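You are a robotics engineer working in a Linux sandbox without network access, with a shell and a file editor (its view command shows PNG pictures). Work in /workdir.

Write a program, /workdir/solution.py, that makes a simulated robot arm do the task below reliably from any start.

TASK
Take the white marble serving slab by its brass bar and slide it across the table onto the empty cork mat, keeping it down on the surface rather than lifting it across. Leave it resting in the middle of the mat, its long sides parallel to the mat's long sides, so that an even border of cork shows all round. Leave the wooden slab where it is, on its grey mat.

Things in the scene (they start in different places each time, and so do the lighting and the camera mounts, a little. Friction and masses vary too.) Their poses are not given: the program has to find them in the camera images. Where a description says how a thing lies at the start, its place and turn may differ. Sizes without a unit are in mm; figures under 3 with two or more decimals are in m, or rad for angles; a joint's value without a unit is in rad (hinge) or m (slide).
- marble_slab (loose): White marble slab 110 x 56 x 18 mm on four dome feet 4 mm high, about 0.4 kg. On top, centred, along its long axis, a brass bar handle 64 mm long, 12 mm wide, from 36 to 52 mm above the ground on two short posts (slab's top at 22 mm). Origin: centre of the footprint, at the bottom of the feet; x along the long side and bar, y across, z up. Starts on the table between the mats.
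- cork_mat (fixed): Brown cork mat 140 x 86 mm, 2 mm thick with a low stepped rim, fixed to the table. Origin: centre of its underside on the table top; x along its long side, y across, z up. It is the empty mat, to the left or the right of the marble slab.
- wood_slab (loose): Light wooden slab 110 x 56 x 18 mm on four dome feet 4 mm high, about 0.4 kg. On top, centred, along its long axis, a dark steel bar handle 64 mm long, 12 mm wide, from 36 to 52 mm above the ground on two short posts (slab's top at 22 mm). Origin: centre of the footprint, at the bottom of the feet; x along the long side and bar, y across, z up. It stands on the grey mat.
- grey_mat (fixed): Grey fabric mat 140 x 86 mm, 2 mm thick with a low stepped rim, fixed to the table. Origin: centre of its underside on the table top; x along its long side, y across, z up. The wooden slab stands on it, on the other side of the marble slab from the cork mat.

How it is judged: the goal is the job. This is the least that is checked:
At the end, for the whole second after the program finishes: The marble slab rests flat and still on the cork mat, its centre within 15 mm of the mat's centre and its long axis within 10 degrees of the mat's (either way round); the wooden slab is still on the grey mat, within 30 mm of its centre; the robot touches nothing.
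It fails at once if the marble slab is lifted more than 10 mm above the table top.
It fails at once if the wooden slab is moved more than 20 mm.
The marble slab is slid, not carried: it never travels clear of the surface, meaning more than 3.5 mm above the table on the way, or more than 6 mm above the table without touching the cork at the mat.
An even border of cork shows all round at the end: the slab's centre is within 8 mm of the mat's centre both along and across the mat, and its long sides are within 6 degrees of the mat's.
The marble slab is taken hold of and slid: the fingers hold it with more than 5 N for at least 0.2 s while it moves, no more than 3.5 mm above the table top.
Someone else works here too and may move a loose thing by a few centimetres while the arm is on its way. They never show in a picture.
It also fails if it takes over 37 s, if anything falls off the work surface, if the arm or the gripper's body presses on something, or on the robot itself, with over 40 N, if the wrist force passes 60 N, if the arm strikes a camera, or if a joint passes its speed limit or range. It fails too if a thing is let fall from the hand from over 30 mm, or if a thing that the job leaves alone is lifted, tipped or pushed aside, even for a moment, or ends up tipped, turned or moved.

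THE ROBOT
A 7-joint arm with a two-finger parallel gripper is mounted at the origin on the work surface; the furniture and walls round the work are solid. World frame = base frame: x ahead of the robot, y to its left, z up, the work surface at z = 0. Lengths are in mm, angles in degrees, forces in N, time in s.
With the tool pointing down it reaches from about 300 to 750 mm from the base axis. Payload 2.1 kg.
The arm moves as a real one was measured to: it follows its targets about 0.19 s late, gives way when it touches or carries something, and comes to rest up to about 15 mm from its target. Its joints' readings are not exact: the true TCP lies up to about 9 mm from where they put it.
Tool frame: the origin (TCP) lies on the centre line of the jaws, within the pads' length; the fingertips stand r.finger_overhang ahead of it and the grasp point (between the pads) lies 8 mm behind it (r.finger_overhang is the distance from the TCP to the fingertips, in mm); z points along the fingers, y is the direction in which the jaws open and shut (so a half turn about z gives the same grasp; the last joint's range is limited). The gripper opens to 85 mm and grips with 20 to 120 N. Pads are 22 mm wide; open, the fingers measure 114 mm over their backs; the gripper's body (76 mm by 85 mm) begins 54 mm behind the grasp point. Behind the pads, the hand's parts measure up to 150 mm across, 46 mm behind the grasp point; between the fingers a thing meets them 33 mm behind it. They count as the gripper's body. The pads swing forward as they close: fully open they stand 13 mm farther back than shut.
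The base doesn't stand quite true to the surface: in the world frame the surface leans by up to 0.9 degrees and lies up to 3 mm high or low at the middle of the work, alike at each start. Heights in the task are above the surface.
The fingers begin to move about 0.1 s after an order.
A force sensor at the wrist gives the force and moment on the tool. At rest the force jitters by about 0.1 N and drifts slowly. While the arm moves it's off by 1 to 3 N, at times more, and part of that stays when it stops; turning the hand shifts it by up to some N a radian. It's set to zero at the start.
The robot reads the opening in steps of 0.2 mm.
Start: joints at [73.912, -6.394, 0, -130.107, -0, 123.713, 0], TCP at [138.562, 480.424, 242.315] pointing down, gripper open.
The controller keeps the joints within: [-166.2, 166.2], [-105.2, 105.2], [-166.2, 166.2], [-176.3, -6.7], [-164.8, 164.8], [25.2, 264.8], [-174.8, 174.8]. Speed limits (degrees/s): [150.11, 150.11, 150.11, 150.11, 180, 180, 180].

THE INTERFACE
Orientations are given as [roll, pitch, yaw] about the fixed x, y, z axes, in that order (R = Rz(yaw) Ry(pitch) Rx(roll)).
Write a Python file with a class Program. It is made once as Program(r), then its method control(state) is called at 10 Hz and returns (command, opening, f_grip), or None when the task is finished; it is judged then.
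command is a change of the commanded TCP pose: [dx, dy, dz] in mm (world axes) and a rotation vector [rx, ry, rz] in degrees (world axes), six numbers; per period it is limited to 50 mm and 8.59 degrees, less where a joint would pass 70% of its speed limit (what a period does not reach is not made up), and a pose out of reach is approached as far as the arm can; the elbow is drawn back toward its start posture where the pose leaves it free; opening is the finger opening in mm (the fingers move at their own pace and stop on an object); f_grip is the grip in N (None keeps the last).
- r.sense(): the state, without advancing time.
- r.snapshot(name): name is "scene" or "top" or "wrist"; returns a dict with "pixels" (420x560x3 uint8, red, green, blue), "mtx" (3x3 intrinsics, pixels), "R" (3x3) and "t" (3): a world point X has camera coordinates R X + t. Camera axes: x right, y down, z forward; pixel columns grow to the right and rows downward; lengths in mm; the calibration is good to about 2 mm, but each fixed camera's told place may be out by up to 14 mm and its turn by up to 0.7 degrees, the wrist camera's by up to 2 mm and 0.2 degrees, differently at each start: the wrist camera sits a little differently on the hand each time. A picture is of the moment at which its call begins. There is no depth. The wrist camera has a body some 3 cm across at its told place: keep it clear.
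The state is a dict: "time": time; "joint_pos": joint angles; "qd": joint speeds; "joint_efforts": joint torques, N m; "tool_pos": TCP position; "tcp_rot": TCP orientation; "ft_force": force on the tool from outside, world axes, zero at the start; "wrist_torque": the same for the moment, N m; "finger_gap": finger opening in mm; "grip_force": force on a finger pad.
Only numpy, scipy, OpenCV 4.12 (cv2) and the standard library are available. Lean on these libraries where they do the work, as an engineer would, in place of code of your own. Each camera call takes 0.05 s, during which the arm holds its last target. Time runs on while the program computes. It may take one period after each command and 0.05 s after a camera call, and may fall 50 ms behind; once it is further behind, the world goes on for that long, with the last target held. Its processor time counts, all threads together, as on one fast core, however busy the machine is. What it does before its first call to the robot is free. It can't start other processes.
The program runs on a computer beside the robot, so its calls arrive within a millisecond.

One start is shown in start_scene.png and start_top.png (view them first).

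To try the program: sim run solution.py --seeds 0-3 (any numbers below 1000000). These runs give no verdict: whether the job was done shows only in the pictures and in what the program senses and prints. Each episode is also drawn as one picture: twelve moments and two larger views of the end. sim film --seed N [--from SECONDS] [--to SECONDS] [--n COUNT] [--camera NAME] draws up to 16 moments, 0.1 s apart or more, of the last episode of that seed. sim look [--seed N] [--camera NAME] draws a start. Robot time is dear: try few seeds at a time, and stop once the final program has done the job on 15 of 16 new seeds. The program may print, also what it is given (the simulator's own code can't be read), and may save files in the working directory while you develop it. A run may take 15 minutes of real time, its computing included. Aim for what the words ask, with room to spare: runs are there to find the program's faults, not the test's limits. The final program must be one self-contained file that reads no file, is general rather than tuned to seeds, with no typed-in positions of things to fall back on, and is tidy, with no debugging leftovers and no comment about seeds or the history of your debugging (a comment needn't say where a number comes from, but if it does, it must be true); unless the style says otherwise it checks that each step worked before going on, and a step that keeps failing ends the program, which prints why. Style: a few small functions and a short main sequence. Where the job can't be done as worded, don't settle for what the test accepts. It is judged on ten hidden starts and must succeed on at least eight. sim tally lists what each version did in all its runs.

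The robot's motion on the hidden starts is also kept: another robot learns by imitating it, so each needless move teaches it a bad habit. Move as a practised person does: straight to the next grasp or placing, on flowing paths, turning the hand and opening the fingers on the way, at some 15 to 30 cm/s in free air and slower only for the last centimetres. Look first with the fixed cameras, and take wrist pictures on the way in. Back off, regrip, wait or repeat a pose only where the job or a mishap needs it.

View /workdir/start_scene.png

View /workdir/start_top.png

```bash
cd /workdir; ls -la; sim --help; sim run --help; sim look --help; nproc; python3 -c "import cv2,scipy;print(cv2.__version__,scipy.__version__)"
```

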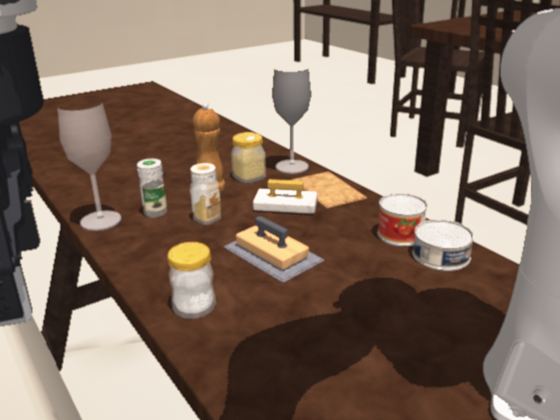

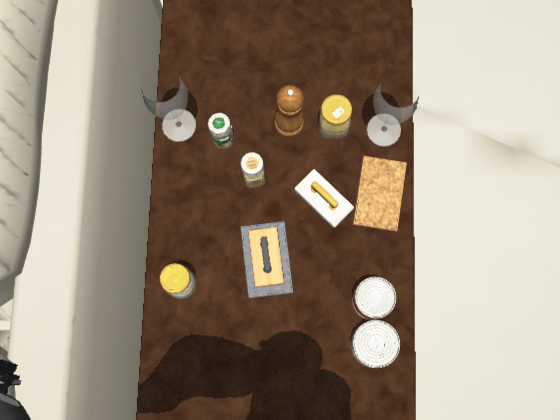

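```text
total 604
drwxr-xr-x  3 agent agent   4096 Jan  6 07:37 .
drwxr-xr-x 23 root  root    4096 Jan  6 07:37 ..
drwxr-xr-x  2 agent agent   4096 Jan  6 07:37 pics
-rw-r--r--  1 agent agent 268716 Jan  1  1970 start_scene.png
-rw-r--r--  1 agent agent 331826 Jan  1  1970 start_top.png
usage: sim [-h] {run,look,film,tally} ...

positional arguments:
  {run,look,film,tally}

options:
  -h, --help            show this help message and exit
usage: sim run [-h] [--seeds SEEDS] [--film] program

positional arguments:
  program

options:
  -h, --help     show this help message and exit
  --seeds SEEDS
  --film
usage: sim look [-h] [--seed SEED] [--camera CAMERA]

options:
  -h, --help       show this help message and exit
  --seed SEED
  --camera CAMERA
4
4.12.0 1.16.1
```

```bash
cd /workdir; for s in 0 1 2 3 4 5; do sim look --seed $s --camera top; done; sim look --seed 0 --camera wrist; sim look --seed 0; ls -la pics; sim tally
```

```text
picture: /workdir/pics/look_1.png
picture: /workdir/pics/look_2.png
picture: /workdir/pics/look_3.png
picture: /workdir/pics/look_4.png
picture: /workdir/pics/look_5.png
picture: /workdir/pics/look_6.png
picture: /workdir/pics/look_7.png
picture: /workdir/pics/look_8.png
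total 2472
drwxr-xr-x 2 agent agent   4096 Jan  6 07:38 .
drwxr-xr-x 3 agent agent   4096 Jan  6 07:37 ..
-rw-r--r-- 1 agent agent 326298 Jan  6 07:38 look_1.png
-rw-r--r-- 1 agent agent 322268 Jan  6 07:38 look_2.png
-rw-r--r-- 1 agent agent 332845 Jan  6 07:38 look_3.png
-rw-r--r-- 1 agent agent 321618 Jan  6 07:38 look_4.png
-rw-r--r-- 1 agent agent 317776 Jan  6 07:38 look_5.png
-rw-r--r-- 1 agent agent 324617 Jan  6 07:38 look_6.png
-rw-r--r-- 1 agent agent 305071 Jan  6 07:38 look_7.png
-rw-r--r-- 1 agent agent 257976 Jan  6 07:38 look_8.png
no runs yet
```

```bash
cd /workdir; python3 -c "
import cv2,numpy as np
I=[cv2.imread(f'pics/look_{i}.png') for i in range(1,9)]
print([i.shape for i in I])
cv2.imwrite('m.png',np.vstack([np.hstack(I[0:3]),np.hstack(I[3:6]),np.hstack(I[6:8]+[I[0]*0])]))"
```

View /workdir/m.png

```text
[(420, 560, 3), (420, 560, 3), (420, 560, 3), (420, 560, 3), (420, 560, 3), (420, 560, 3), (420, 560, 3), (420, 560, 3)]
```

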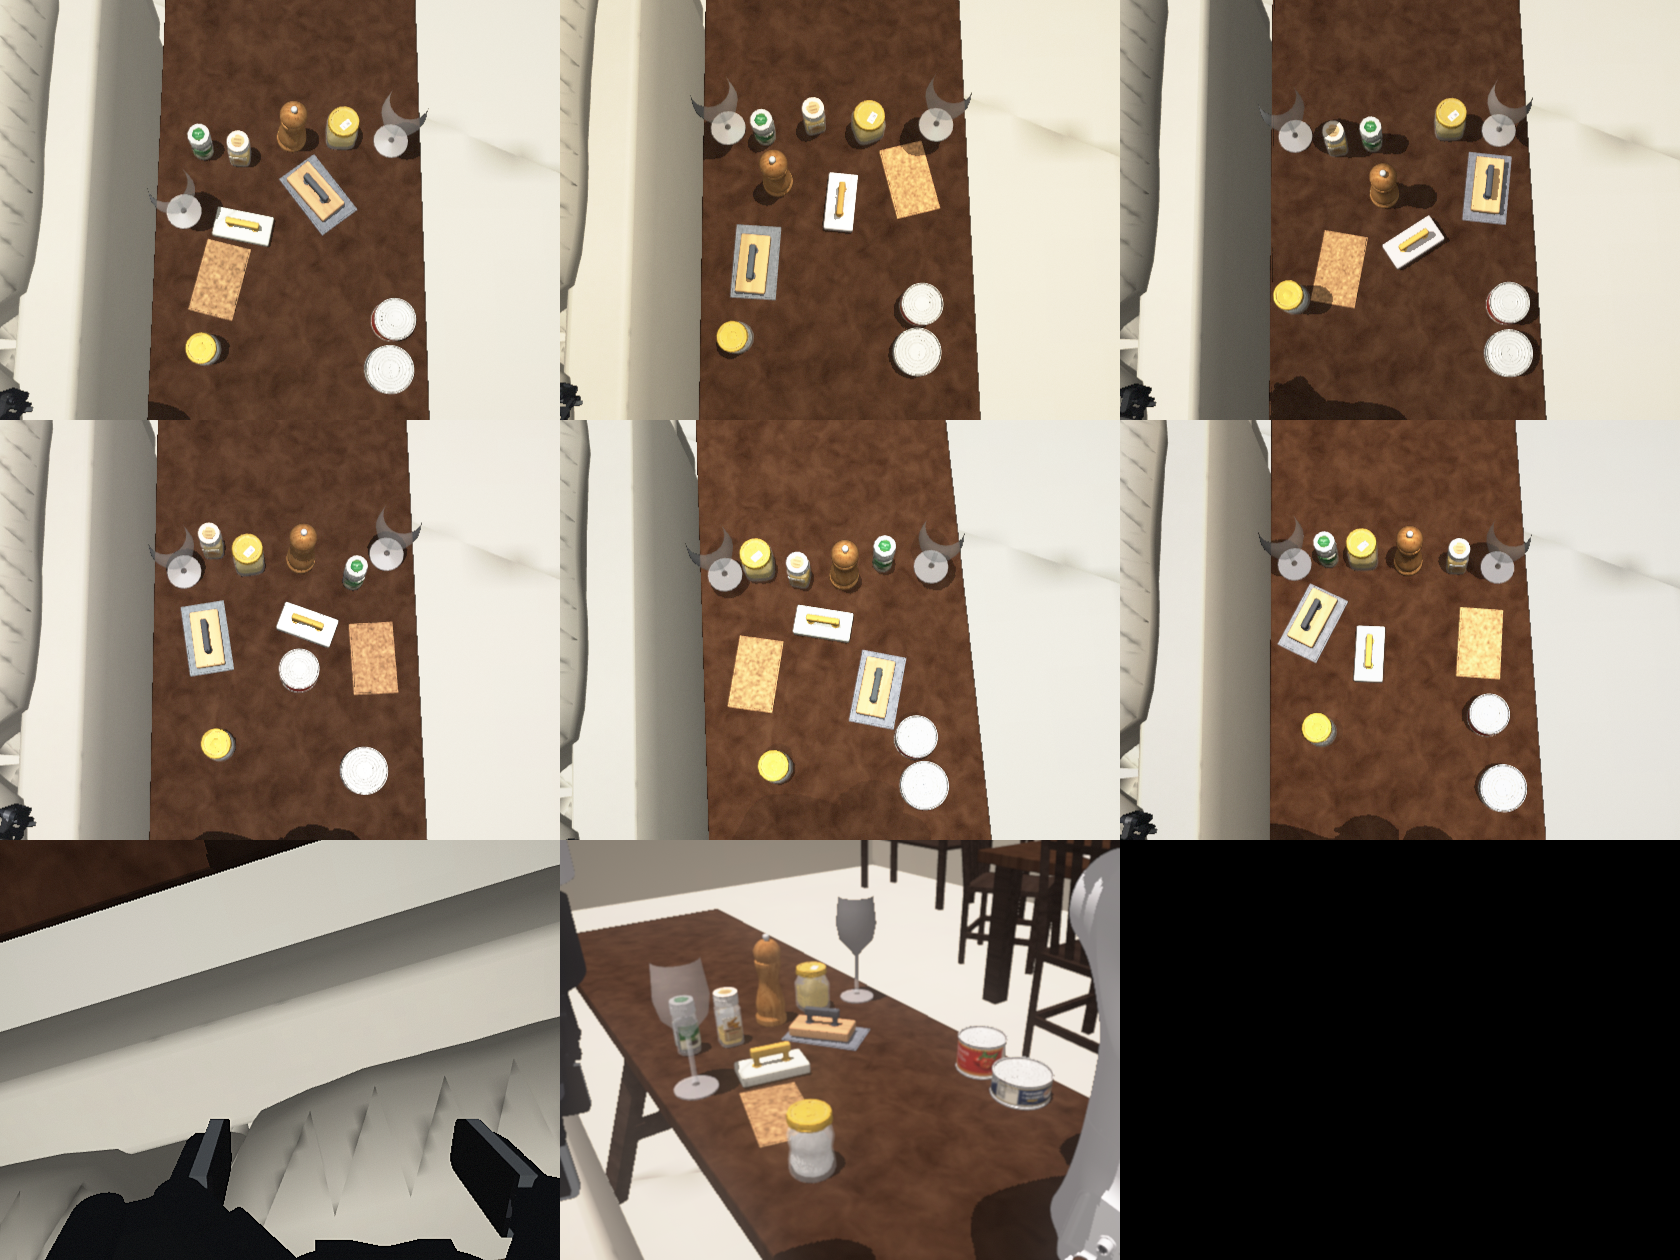

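```bash
cd /workdir; mkdir -p d looks; cat > probe.py <<'E'
import numpy as np, pickle
class Program:
    def __init__(s,r):
        s.r=r
        np.set_printoptions(precision=3,suppress=True)
        print(r.sense(), r.finger_overhang, [a for a in dir(r) if a[0]!='_'])
        D={n:r.snapshot(n) for n in('top','scene','wrist')}
        for n,d in D.items(): print(n,d['mtx'],d['R'],-np.array(d['R']).T@d['t'])
        D['st']=r.sense()
        pickle.dump(D,open('d/probe.pkl','wb'))
    def control(s,st): return None
E
sim run probe.py --seeds 0; sim tally
for s in $(seq 0 41); do for c in top scene; do f=$(sim look --seed $s --camera $c | cut -d' ' -f2); mv $f looks/${c}_$s.png; done; done
python3 -c "
import cv2,numpy as np
for k,a in enumerate((6,24)):
  I=[cv2.imread(f'looks/top_{i}.png')[60:400,120:450] for i in range(a,a+18)]
  cv2.imwrite(f'm{k}.png',np.vstack([np.hstack(I[j:j+6]) for j in (0,6,12)]))"
```

View /workdir/m0.png

View /workdir/m1.png

```text
seed 0: ran (1.45 s)
  peaks (forces smoothed over 0.04 s; joint_speed as a share of its limit): {'wrist_N': 0.05, 'joint_speed': 0.0}
  printed:
    {'time': 0.0, 'joint_pos': array([  73.911,   -6.292,    0.   , -130.137,   -0.   ,  123.722,
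              0.   ]), 'qd': array([-0.206, -0.08 , -0.167, -0.027,  0.079,  0.32 ,  0.035]), 'joint_efforts': array([ -0.415, -27.005,  -0.508,  23.115,   0.656,   2.456,   0.08 ]), 'tool_pos': array([138.468, 480.105, 241.205]), 'tcp_rot': array([180.   ,   0.123,  73.911]), 'ft_force': array([0., 0., 0.]), 'wrist_torque': array([-0.002, -0.001, -0.003]), 'grip_force': 0.0, 'finger_gap': 85.491} 11.0 ['PlanningError', 'finger_overhang', 'sense', 'snapshot']
    top [[699.239   0.    282.391]
     [  0.    699.239 234.855]
     [  0.      0.      1.   ]] [[-0.003 -1.    -0.004]
     [-0.984  0.004 -0.18 ]
     [ 0.18   0.004 -0.984]] [ 251.415   76.752 1334.718]
    scene [[568.68    0.    282.19 ]
     [  0.    568.68  207.086]
     [  0.      0.      1.   ]] [[-0.561 -0.827 -0.026]
     [-0.395  0.295 -0.87 ]
     [ 0.727 -0.478 -0.493]] [-214.048  481.62   485.444]
    wrist [[379.22    0.    282.585]
     [  0.    379.22  207.247]
     [  0.      0.      1.   ]] [[-0.961  0.277  0.001]
     [ 0.265  0.917  0.297]
     [ 0.082  0.285 -0.955]] [138.562 402.264 372.932]
1 run
version 1, probe.py: 1 runs, on seeds 0; peak wrist force 0 N, highest fall 0 mm, largest shift of a thing to be left alone 0 mm
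The program as it stands hasn't run.
```

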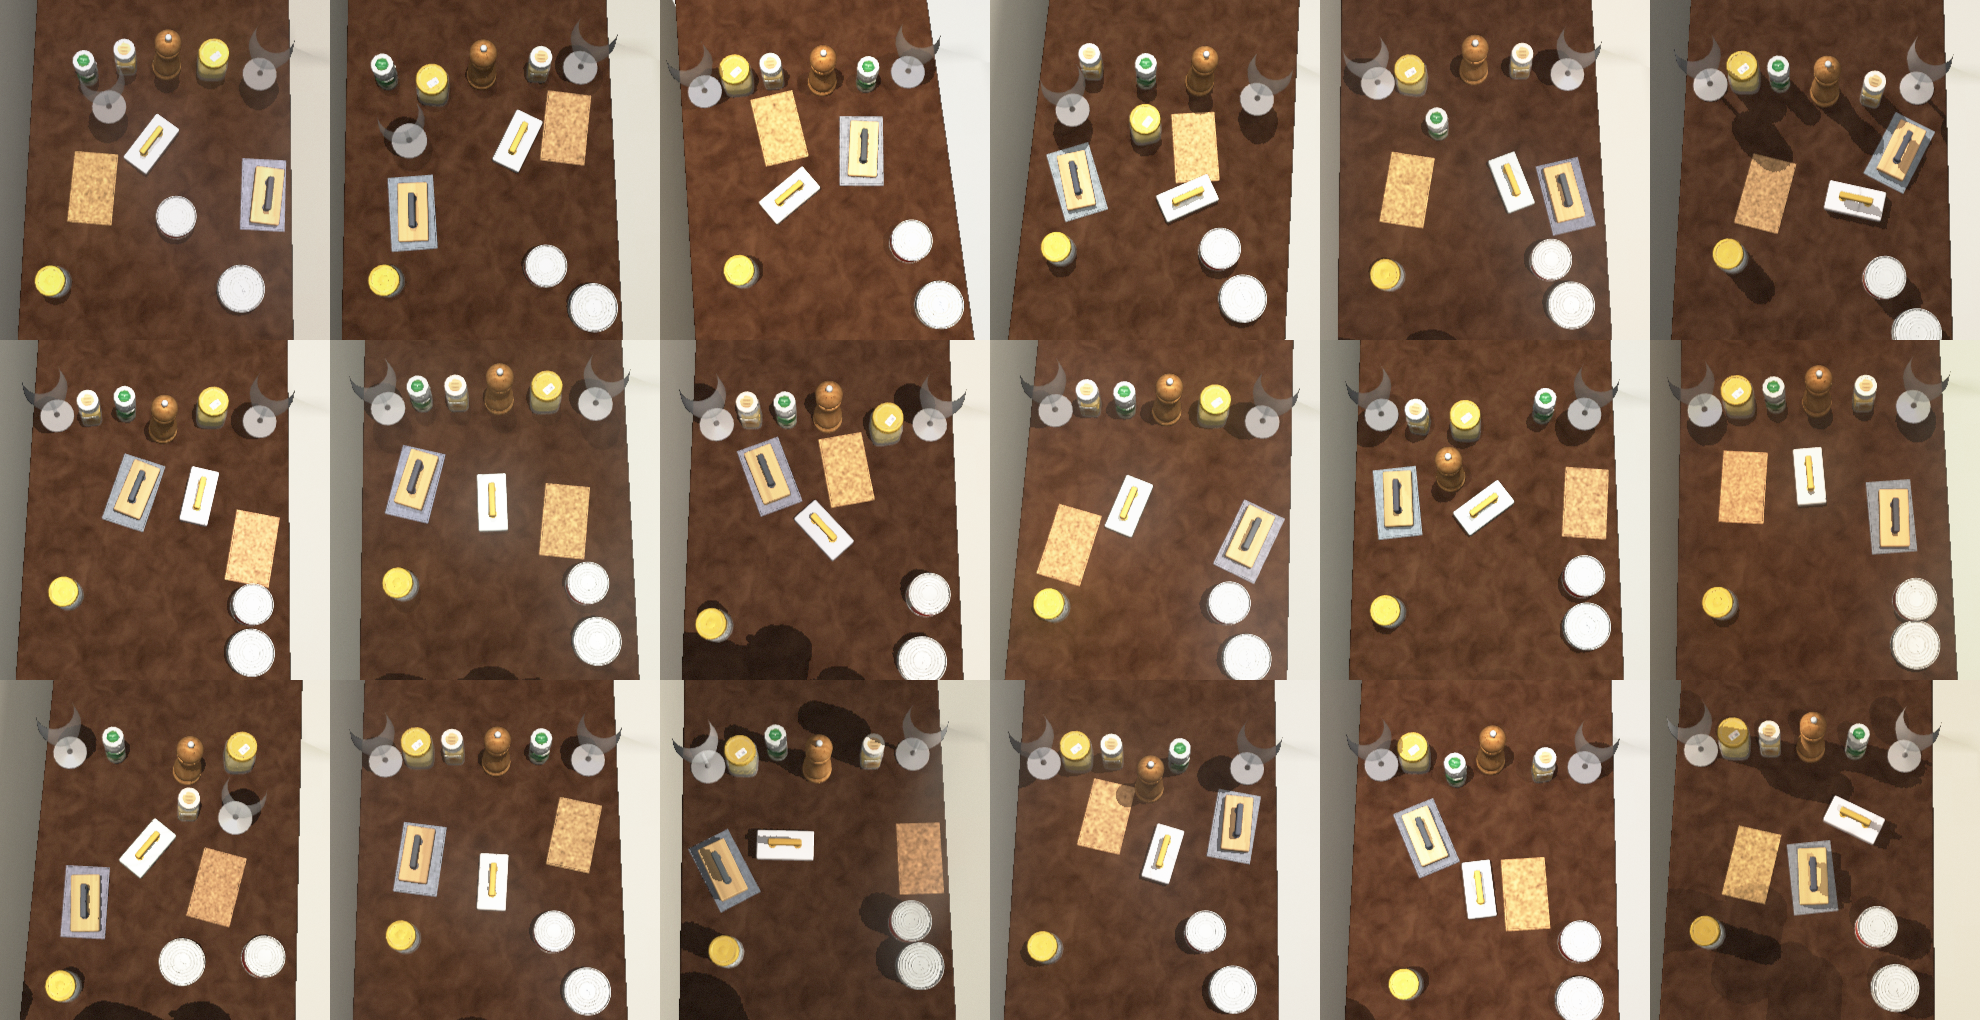

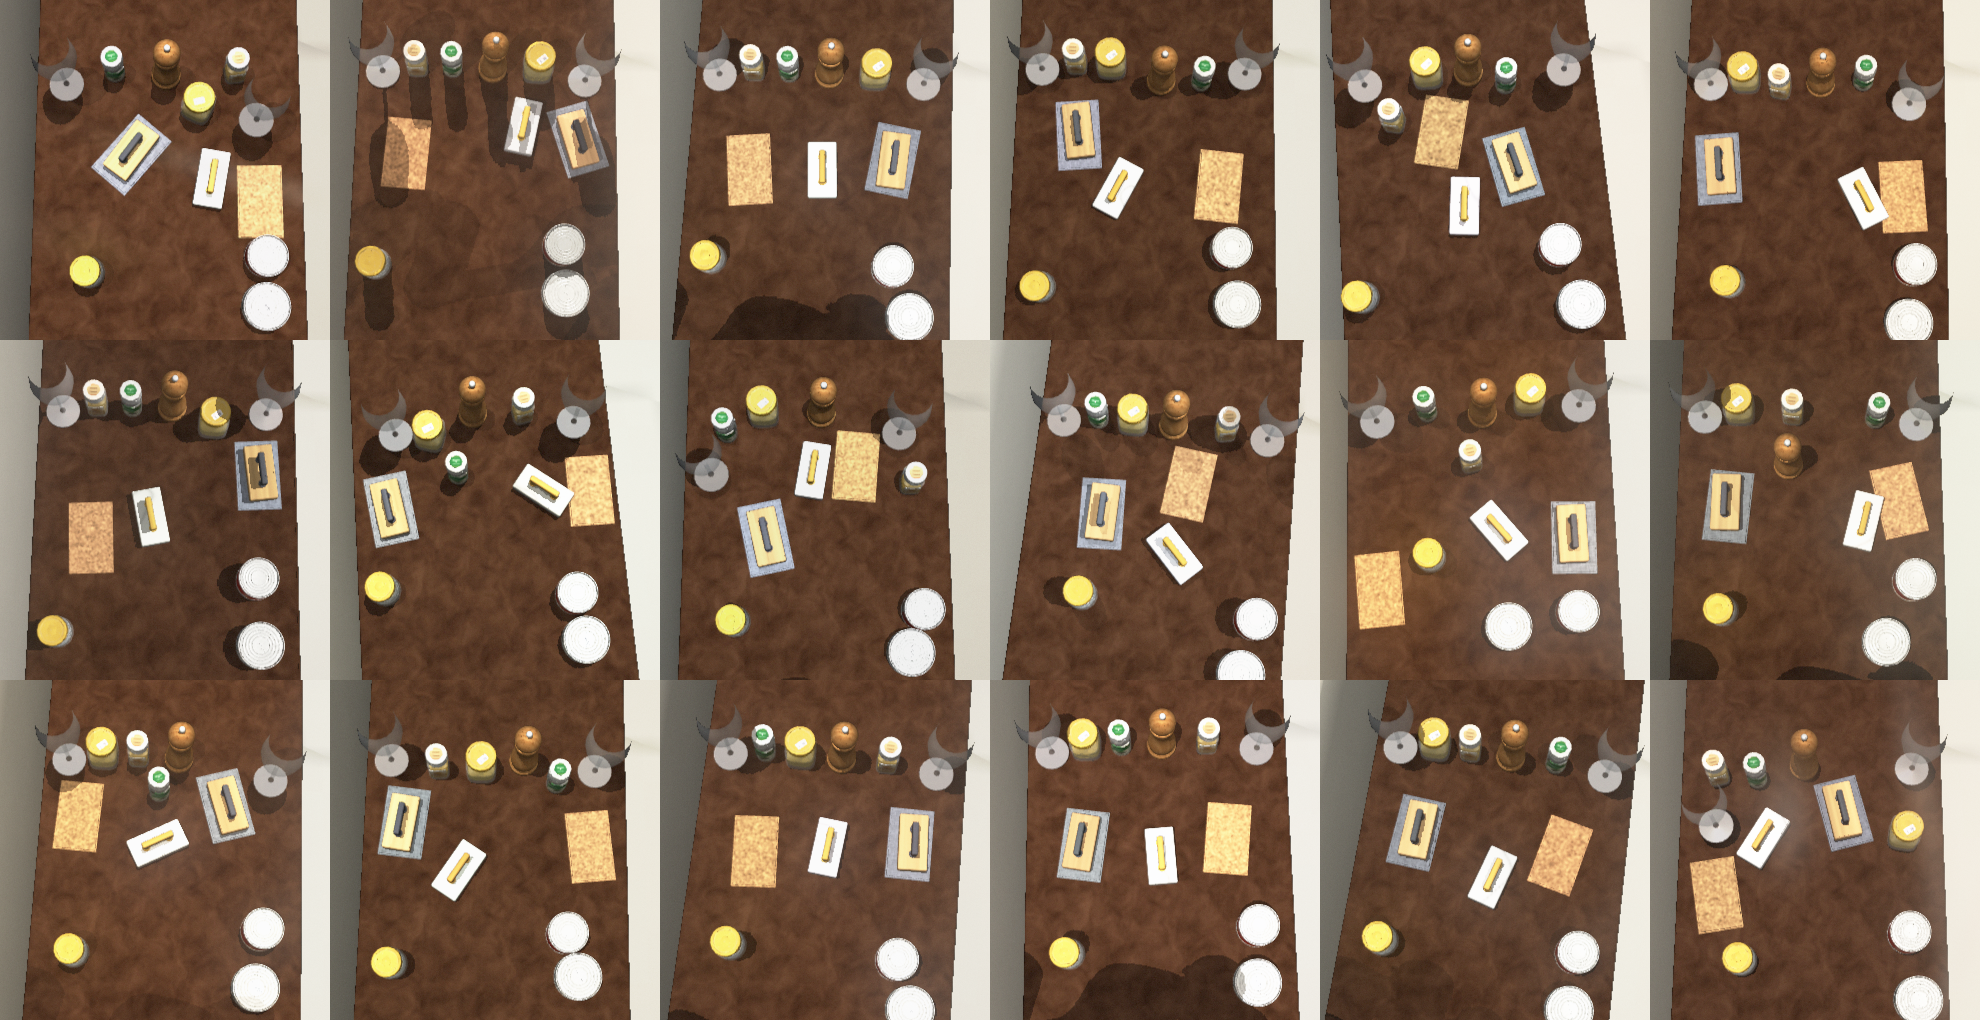

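```bash
cd /workdir; python3 -c "
import cv2,numpy as np,pickle
D=pickle.load(open('d/probe.pkl','rb'))
a=cv2.resize(D['top']['pixels'][70:410,130:450,::-1],None,fx=3,fy=3,interpolation=cv2.INTER_CUBIC)
b=cv2.resize(D['scene']['pixels'][30:370,60:520,::-1],None,fx=3,fy=3,interpolation=cv2.INTER_CUBIC)
cv2.imwrite('a.png',a);cv2.imwrite('b.png',b)
I=[cv2.imread(f'looks/scene_{i}.png') for i in (6,11,16,20,21,23,25,34,41)]
cv2.imwrite('m.png',np.vstack([np.hstack(I[j:j+3]) for j in (0,3,6)]))"
```

View /workdir/a.png

View /workdir/b.png

View /workdir/m.png

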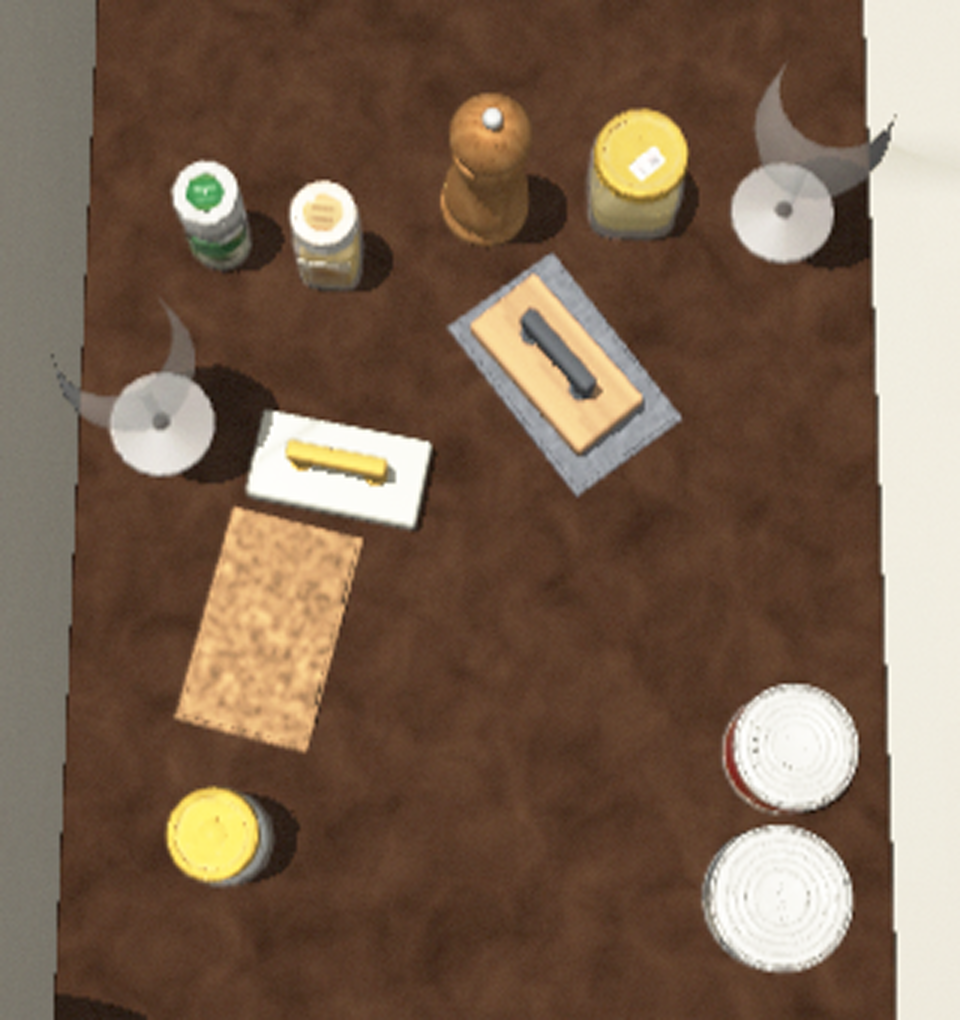

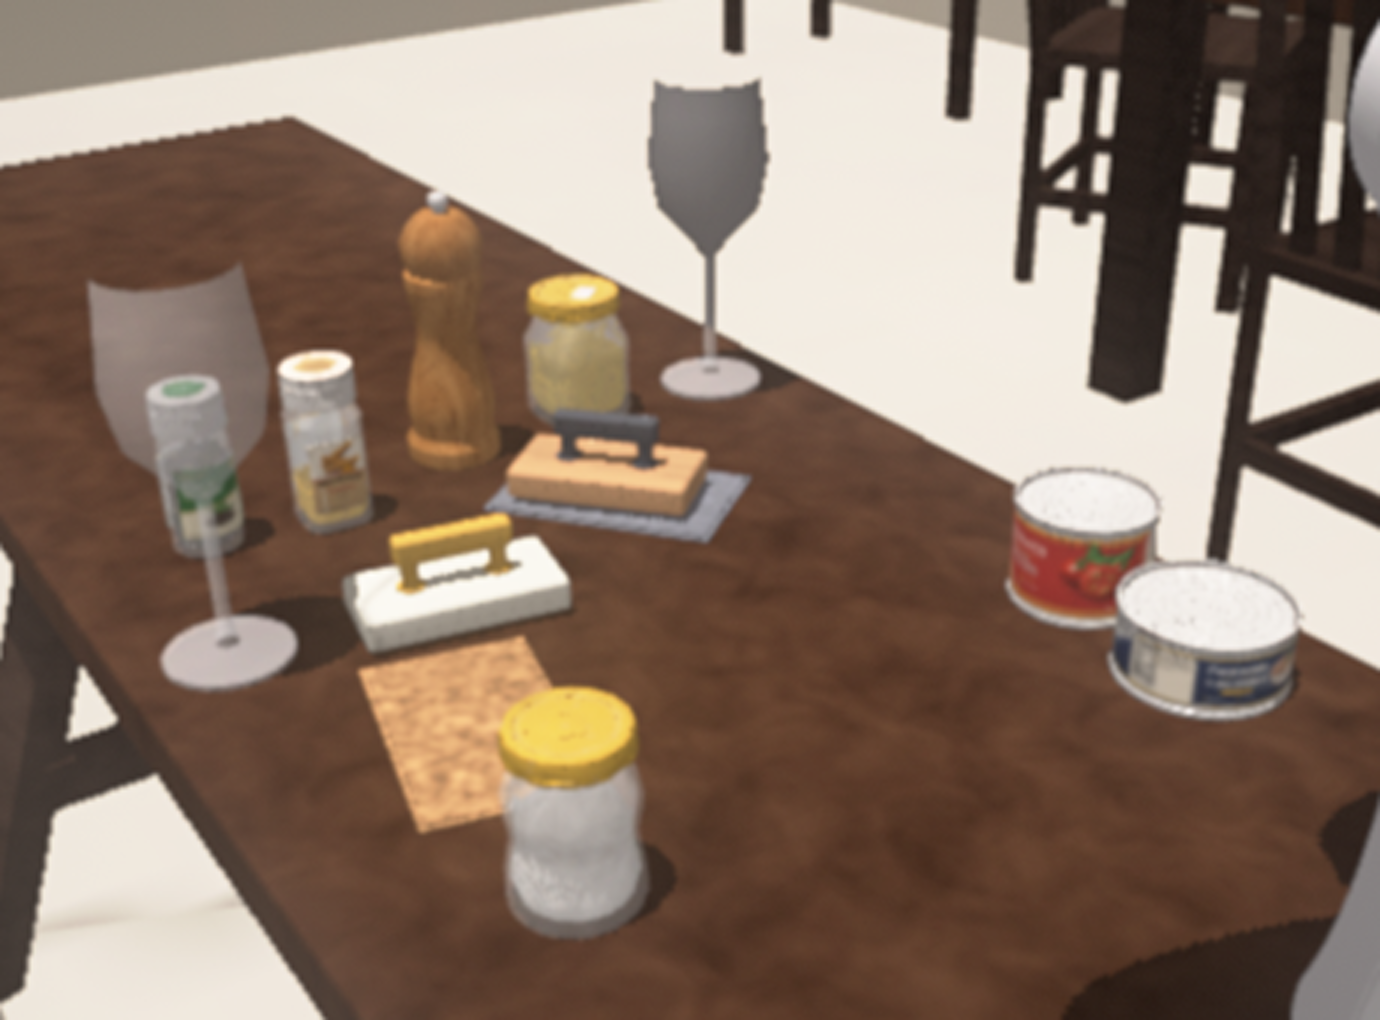

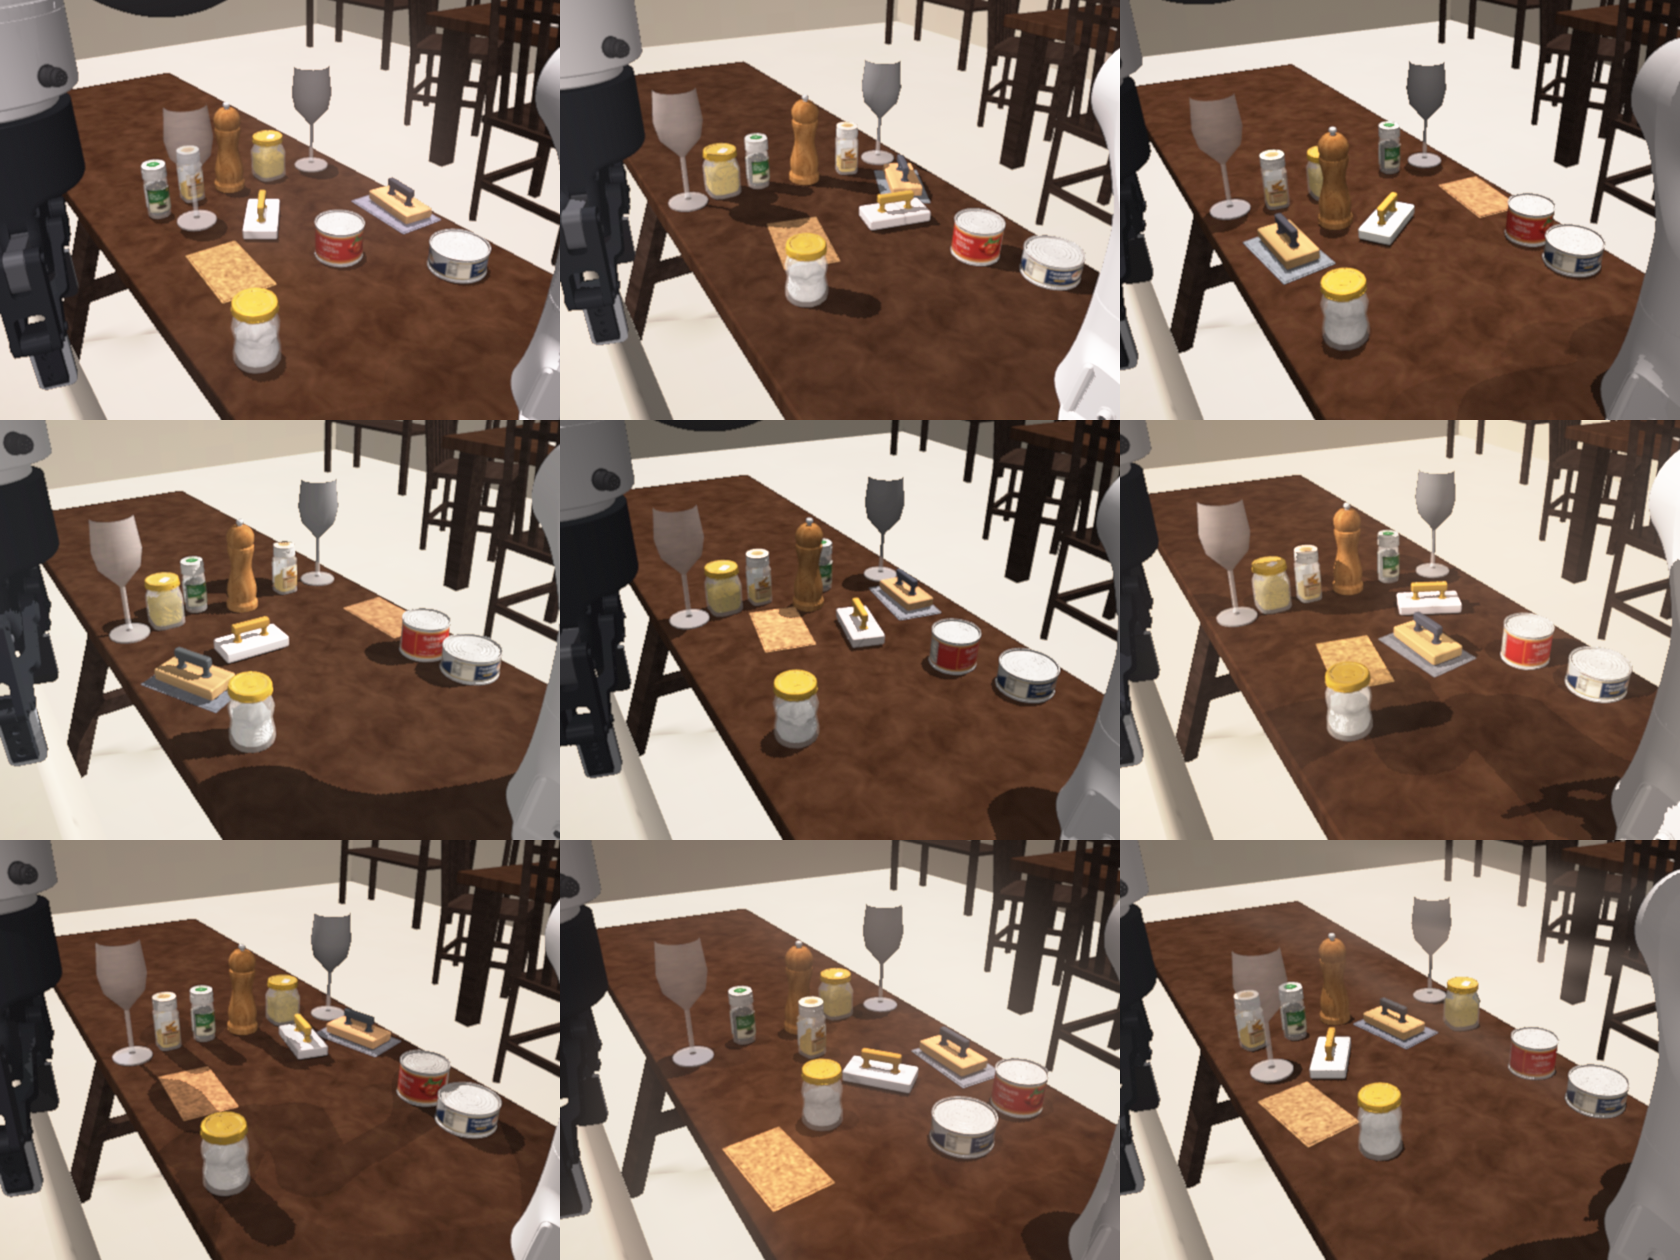

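```bash
cd /workdir; cat > tri.py <<'E'
import numpy as np,pickle
np.set_printoptions(precision=1,suppress=True)
D=pickle.load(open('d/probe.pkl','rb'))
def ray(n,p):
    d=D[n];o={'top':(130,70),'scene':(60,30)}[n]
    u=(np.array(p)+.5)/3-.5+o
    return -d['R'].T@d['t'], d['R'].T@np.linalg.solve(d['mtx'],[*u,1])
def tri(a,b):
    (c,d),(e,f)=ray('top',a),ray('scene',b)
    s=np.linalg.lstsq(np.c_[d,-f],e-c,rcond=None)[0]
    return c+s[0]*d,np.linalg.norm(c+s[0]*d-e-s[1]*f),s
for n,a,b,w in [('cork',(235,507),(360,672),0),('cork',(362,540),(524,637),0),('cork',(175,717),(422,830),0),('grey',(682,418),(751,477),0),('foot',(161,421),(229,641),104),('foot2',(784,209),(711,370),102),('mill',(492,117),(437,198),88),('green',(205,192),(183,388),66),('spice',(323,213),(315,365),68),('must',(641,152),(573,290),94),('salt',(213,833),(568,722),94),('can',(796,746),(1087,500),126),('can2',(780,899),(1208,603),146),('bar',(338,460),(451,525),0)]:
    p,e,s=tri(a,b);print(n,p,round(e,1),'dia',w/3*s[0]/699, 'mm/px3 scene',s[1]/568.7/3)
for f,a,t in [((161,421),(229,641),(165,272)),((784,209),(711,370),(707,80))]:
    p,_,_=tri(f,a);c,d=ray('scene',t);k=np.hypot(*(p-c)[:2])/np.hypot(*d[:2]);print('glass top',c+k*d,k/568.7/3)
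E
python3 tri.py
```

```text
cork [489.6 226.5  -2.4] 13.7 dia 0.0 mm/px3 scene 0.5136189815000115
cork [467.4 144.1  -1.2] 15.3 dia 0.0 mm/px3 scene 0.5262571958621451
cork [353.7 261.9   1.9] 15.6 dia 0.0 mm/px3 scene 0.444356835516933
grey [548.3 -64.6  -6.3] 15.1 dia 0.0 mm/px3 scene 0.6195126831630847
foot [544.9 274.5   6.1] 13.9 dia 67.47219390608652 mm/px3 scene 0.521900275545709
foot2 [ 689.5 -135.2   -3.5] 14.7 dia 67.82574129885674 mm/px3 scene 0.6989501698740351
mill [692.6  60.7 161.8] 14.5 dia 51.75033106127384 mm/px3 scene 0.5990504063402877
green [670.  237.4  94.8] 13.2 dia 40.779391130639866 mm/px3 scene 0.5601659639002915
spice [656.5 164.4  93.8] 13.9 dia 41.96031767807416 mm/px3 scene 0.5746852654405507
must [700.8 -33.8  77.4] 14.9 dia 59.04756750112001 mm/px3 scene 0.6527052262788886
salt [279.1 226.1  89.2] 15.8 dia 55.16671390891566 mm/px3 scene 0.39668232858649066
can [ 331.  -123.1   52.4] 15.1 dia 76.60179651330152 mm/px3 scene 0.5246719185007434
can2 [ 239.6 -112.6   38.4] 15.1 dia 88.57676612048068 mm/px3 scene 0.4862627640475496
bar [509.5 156.7  51.5] 12.5 dia 0.0 mm/px3 scene 0.5256564393348205
glass top [540.9 260.3 206. ] 0.4644561030137036
glass top [ 681.1 -147.4  198. ] 0.6407351547716728
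```

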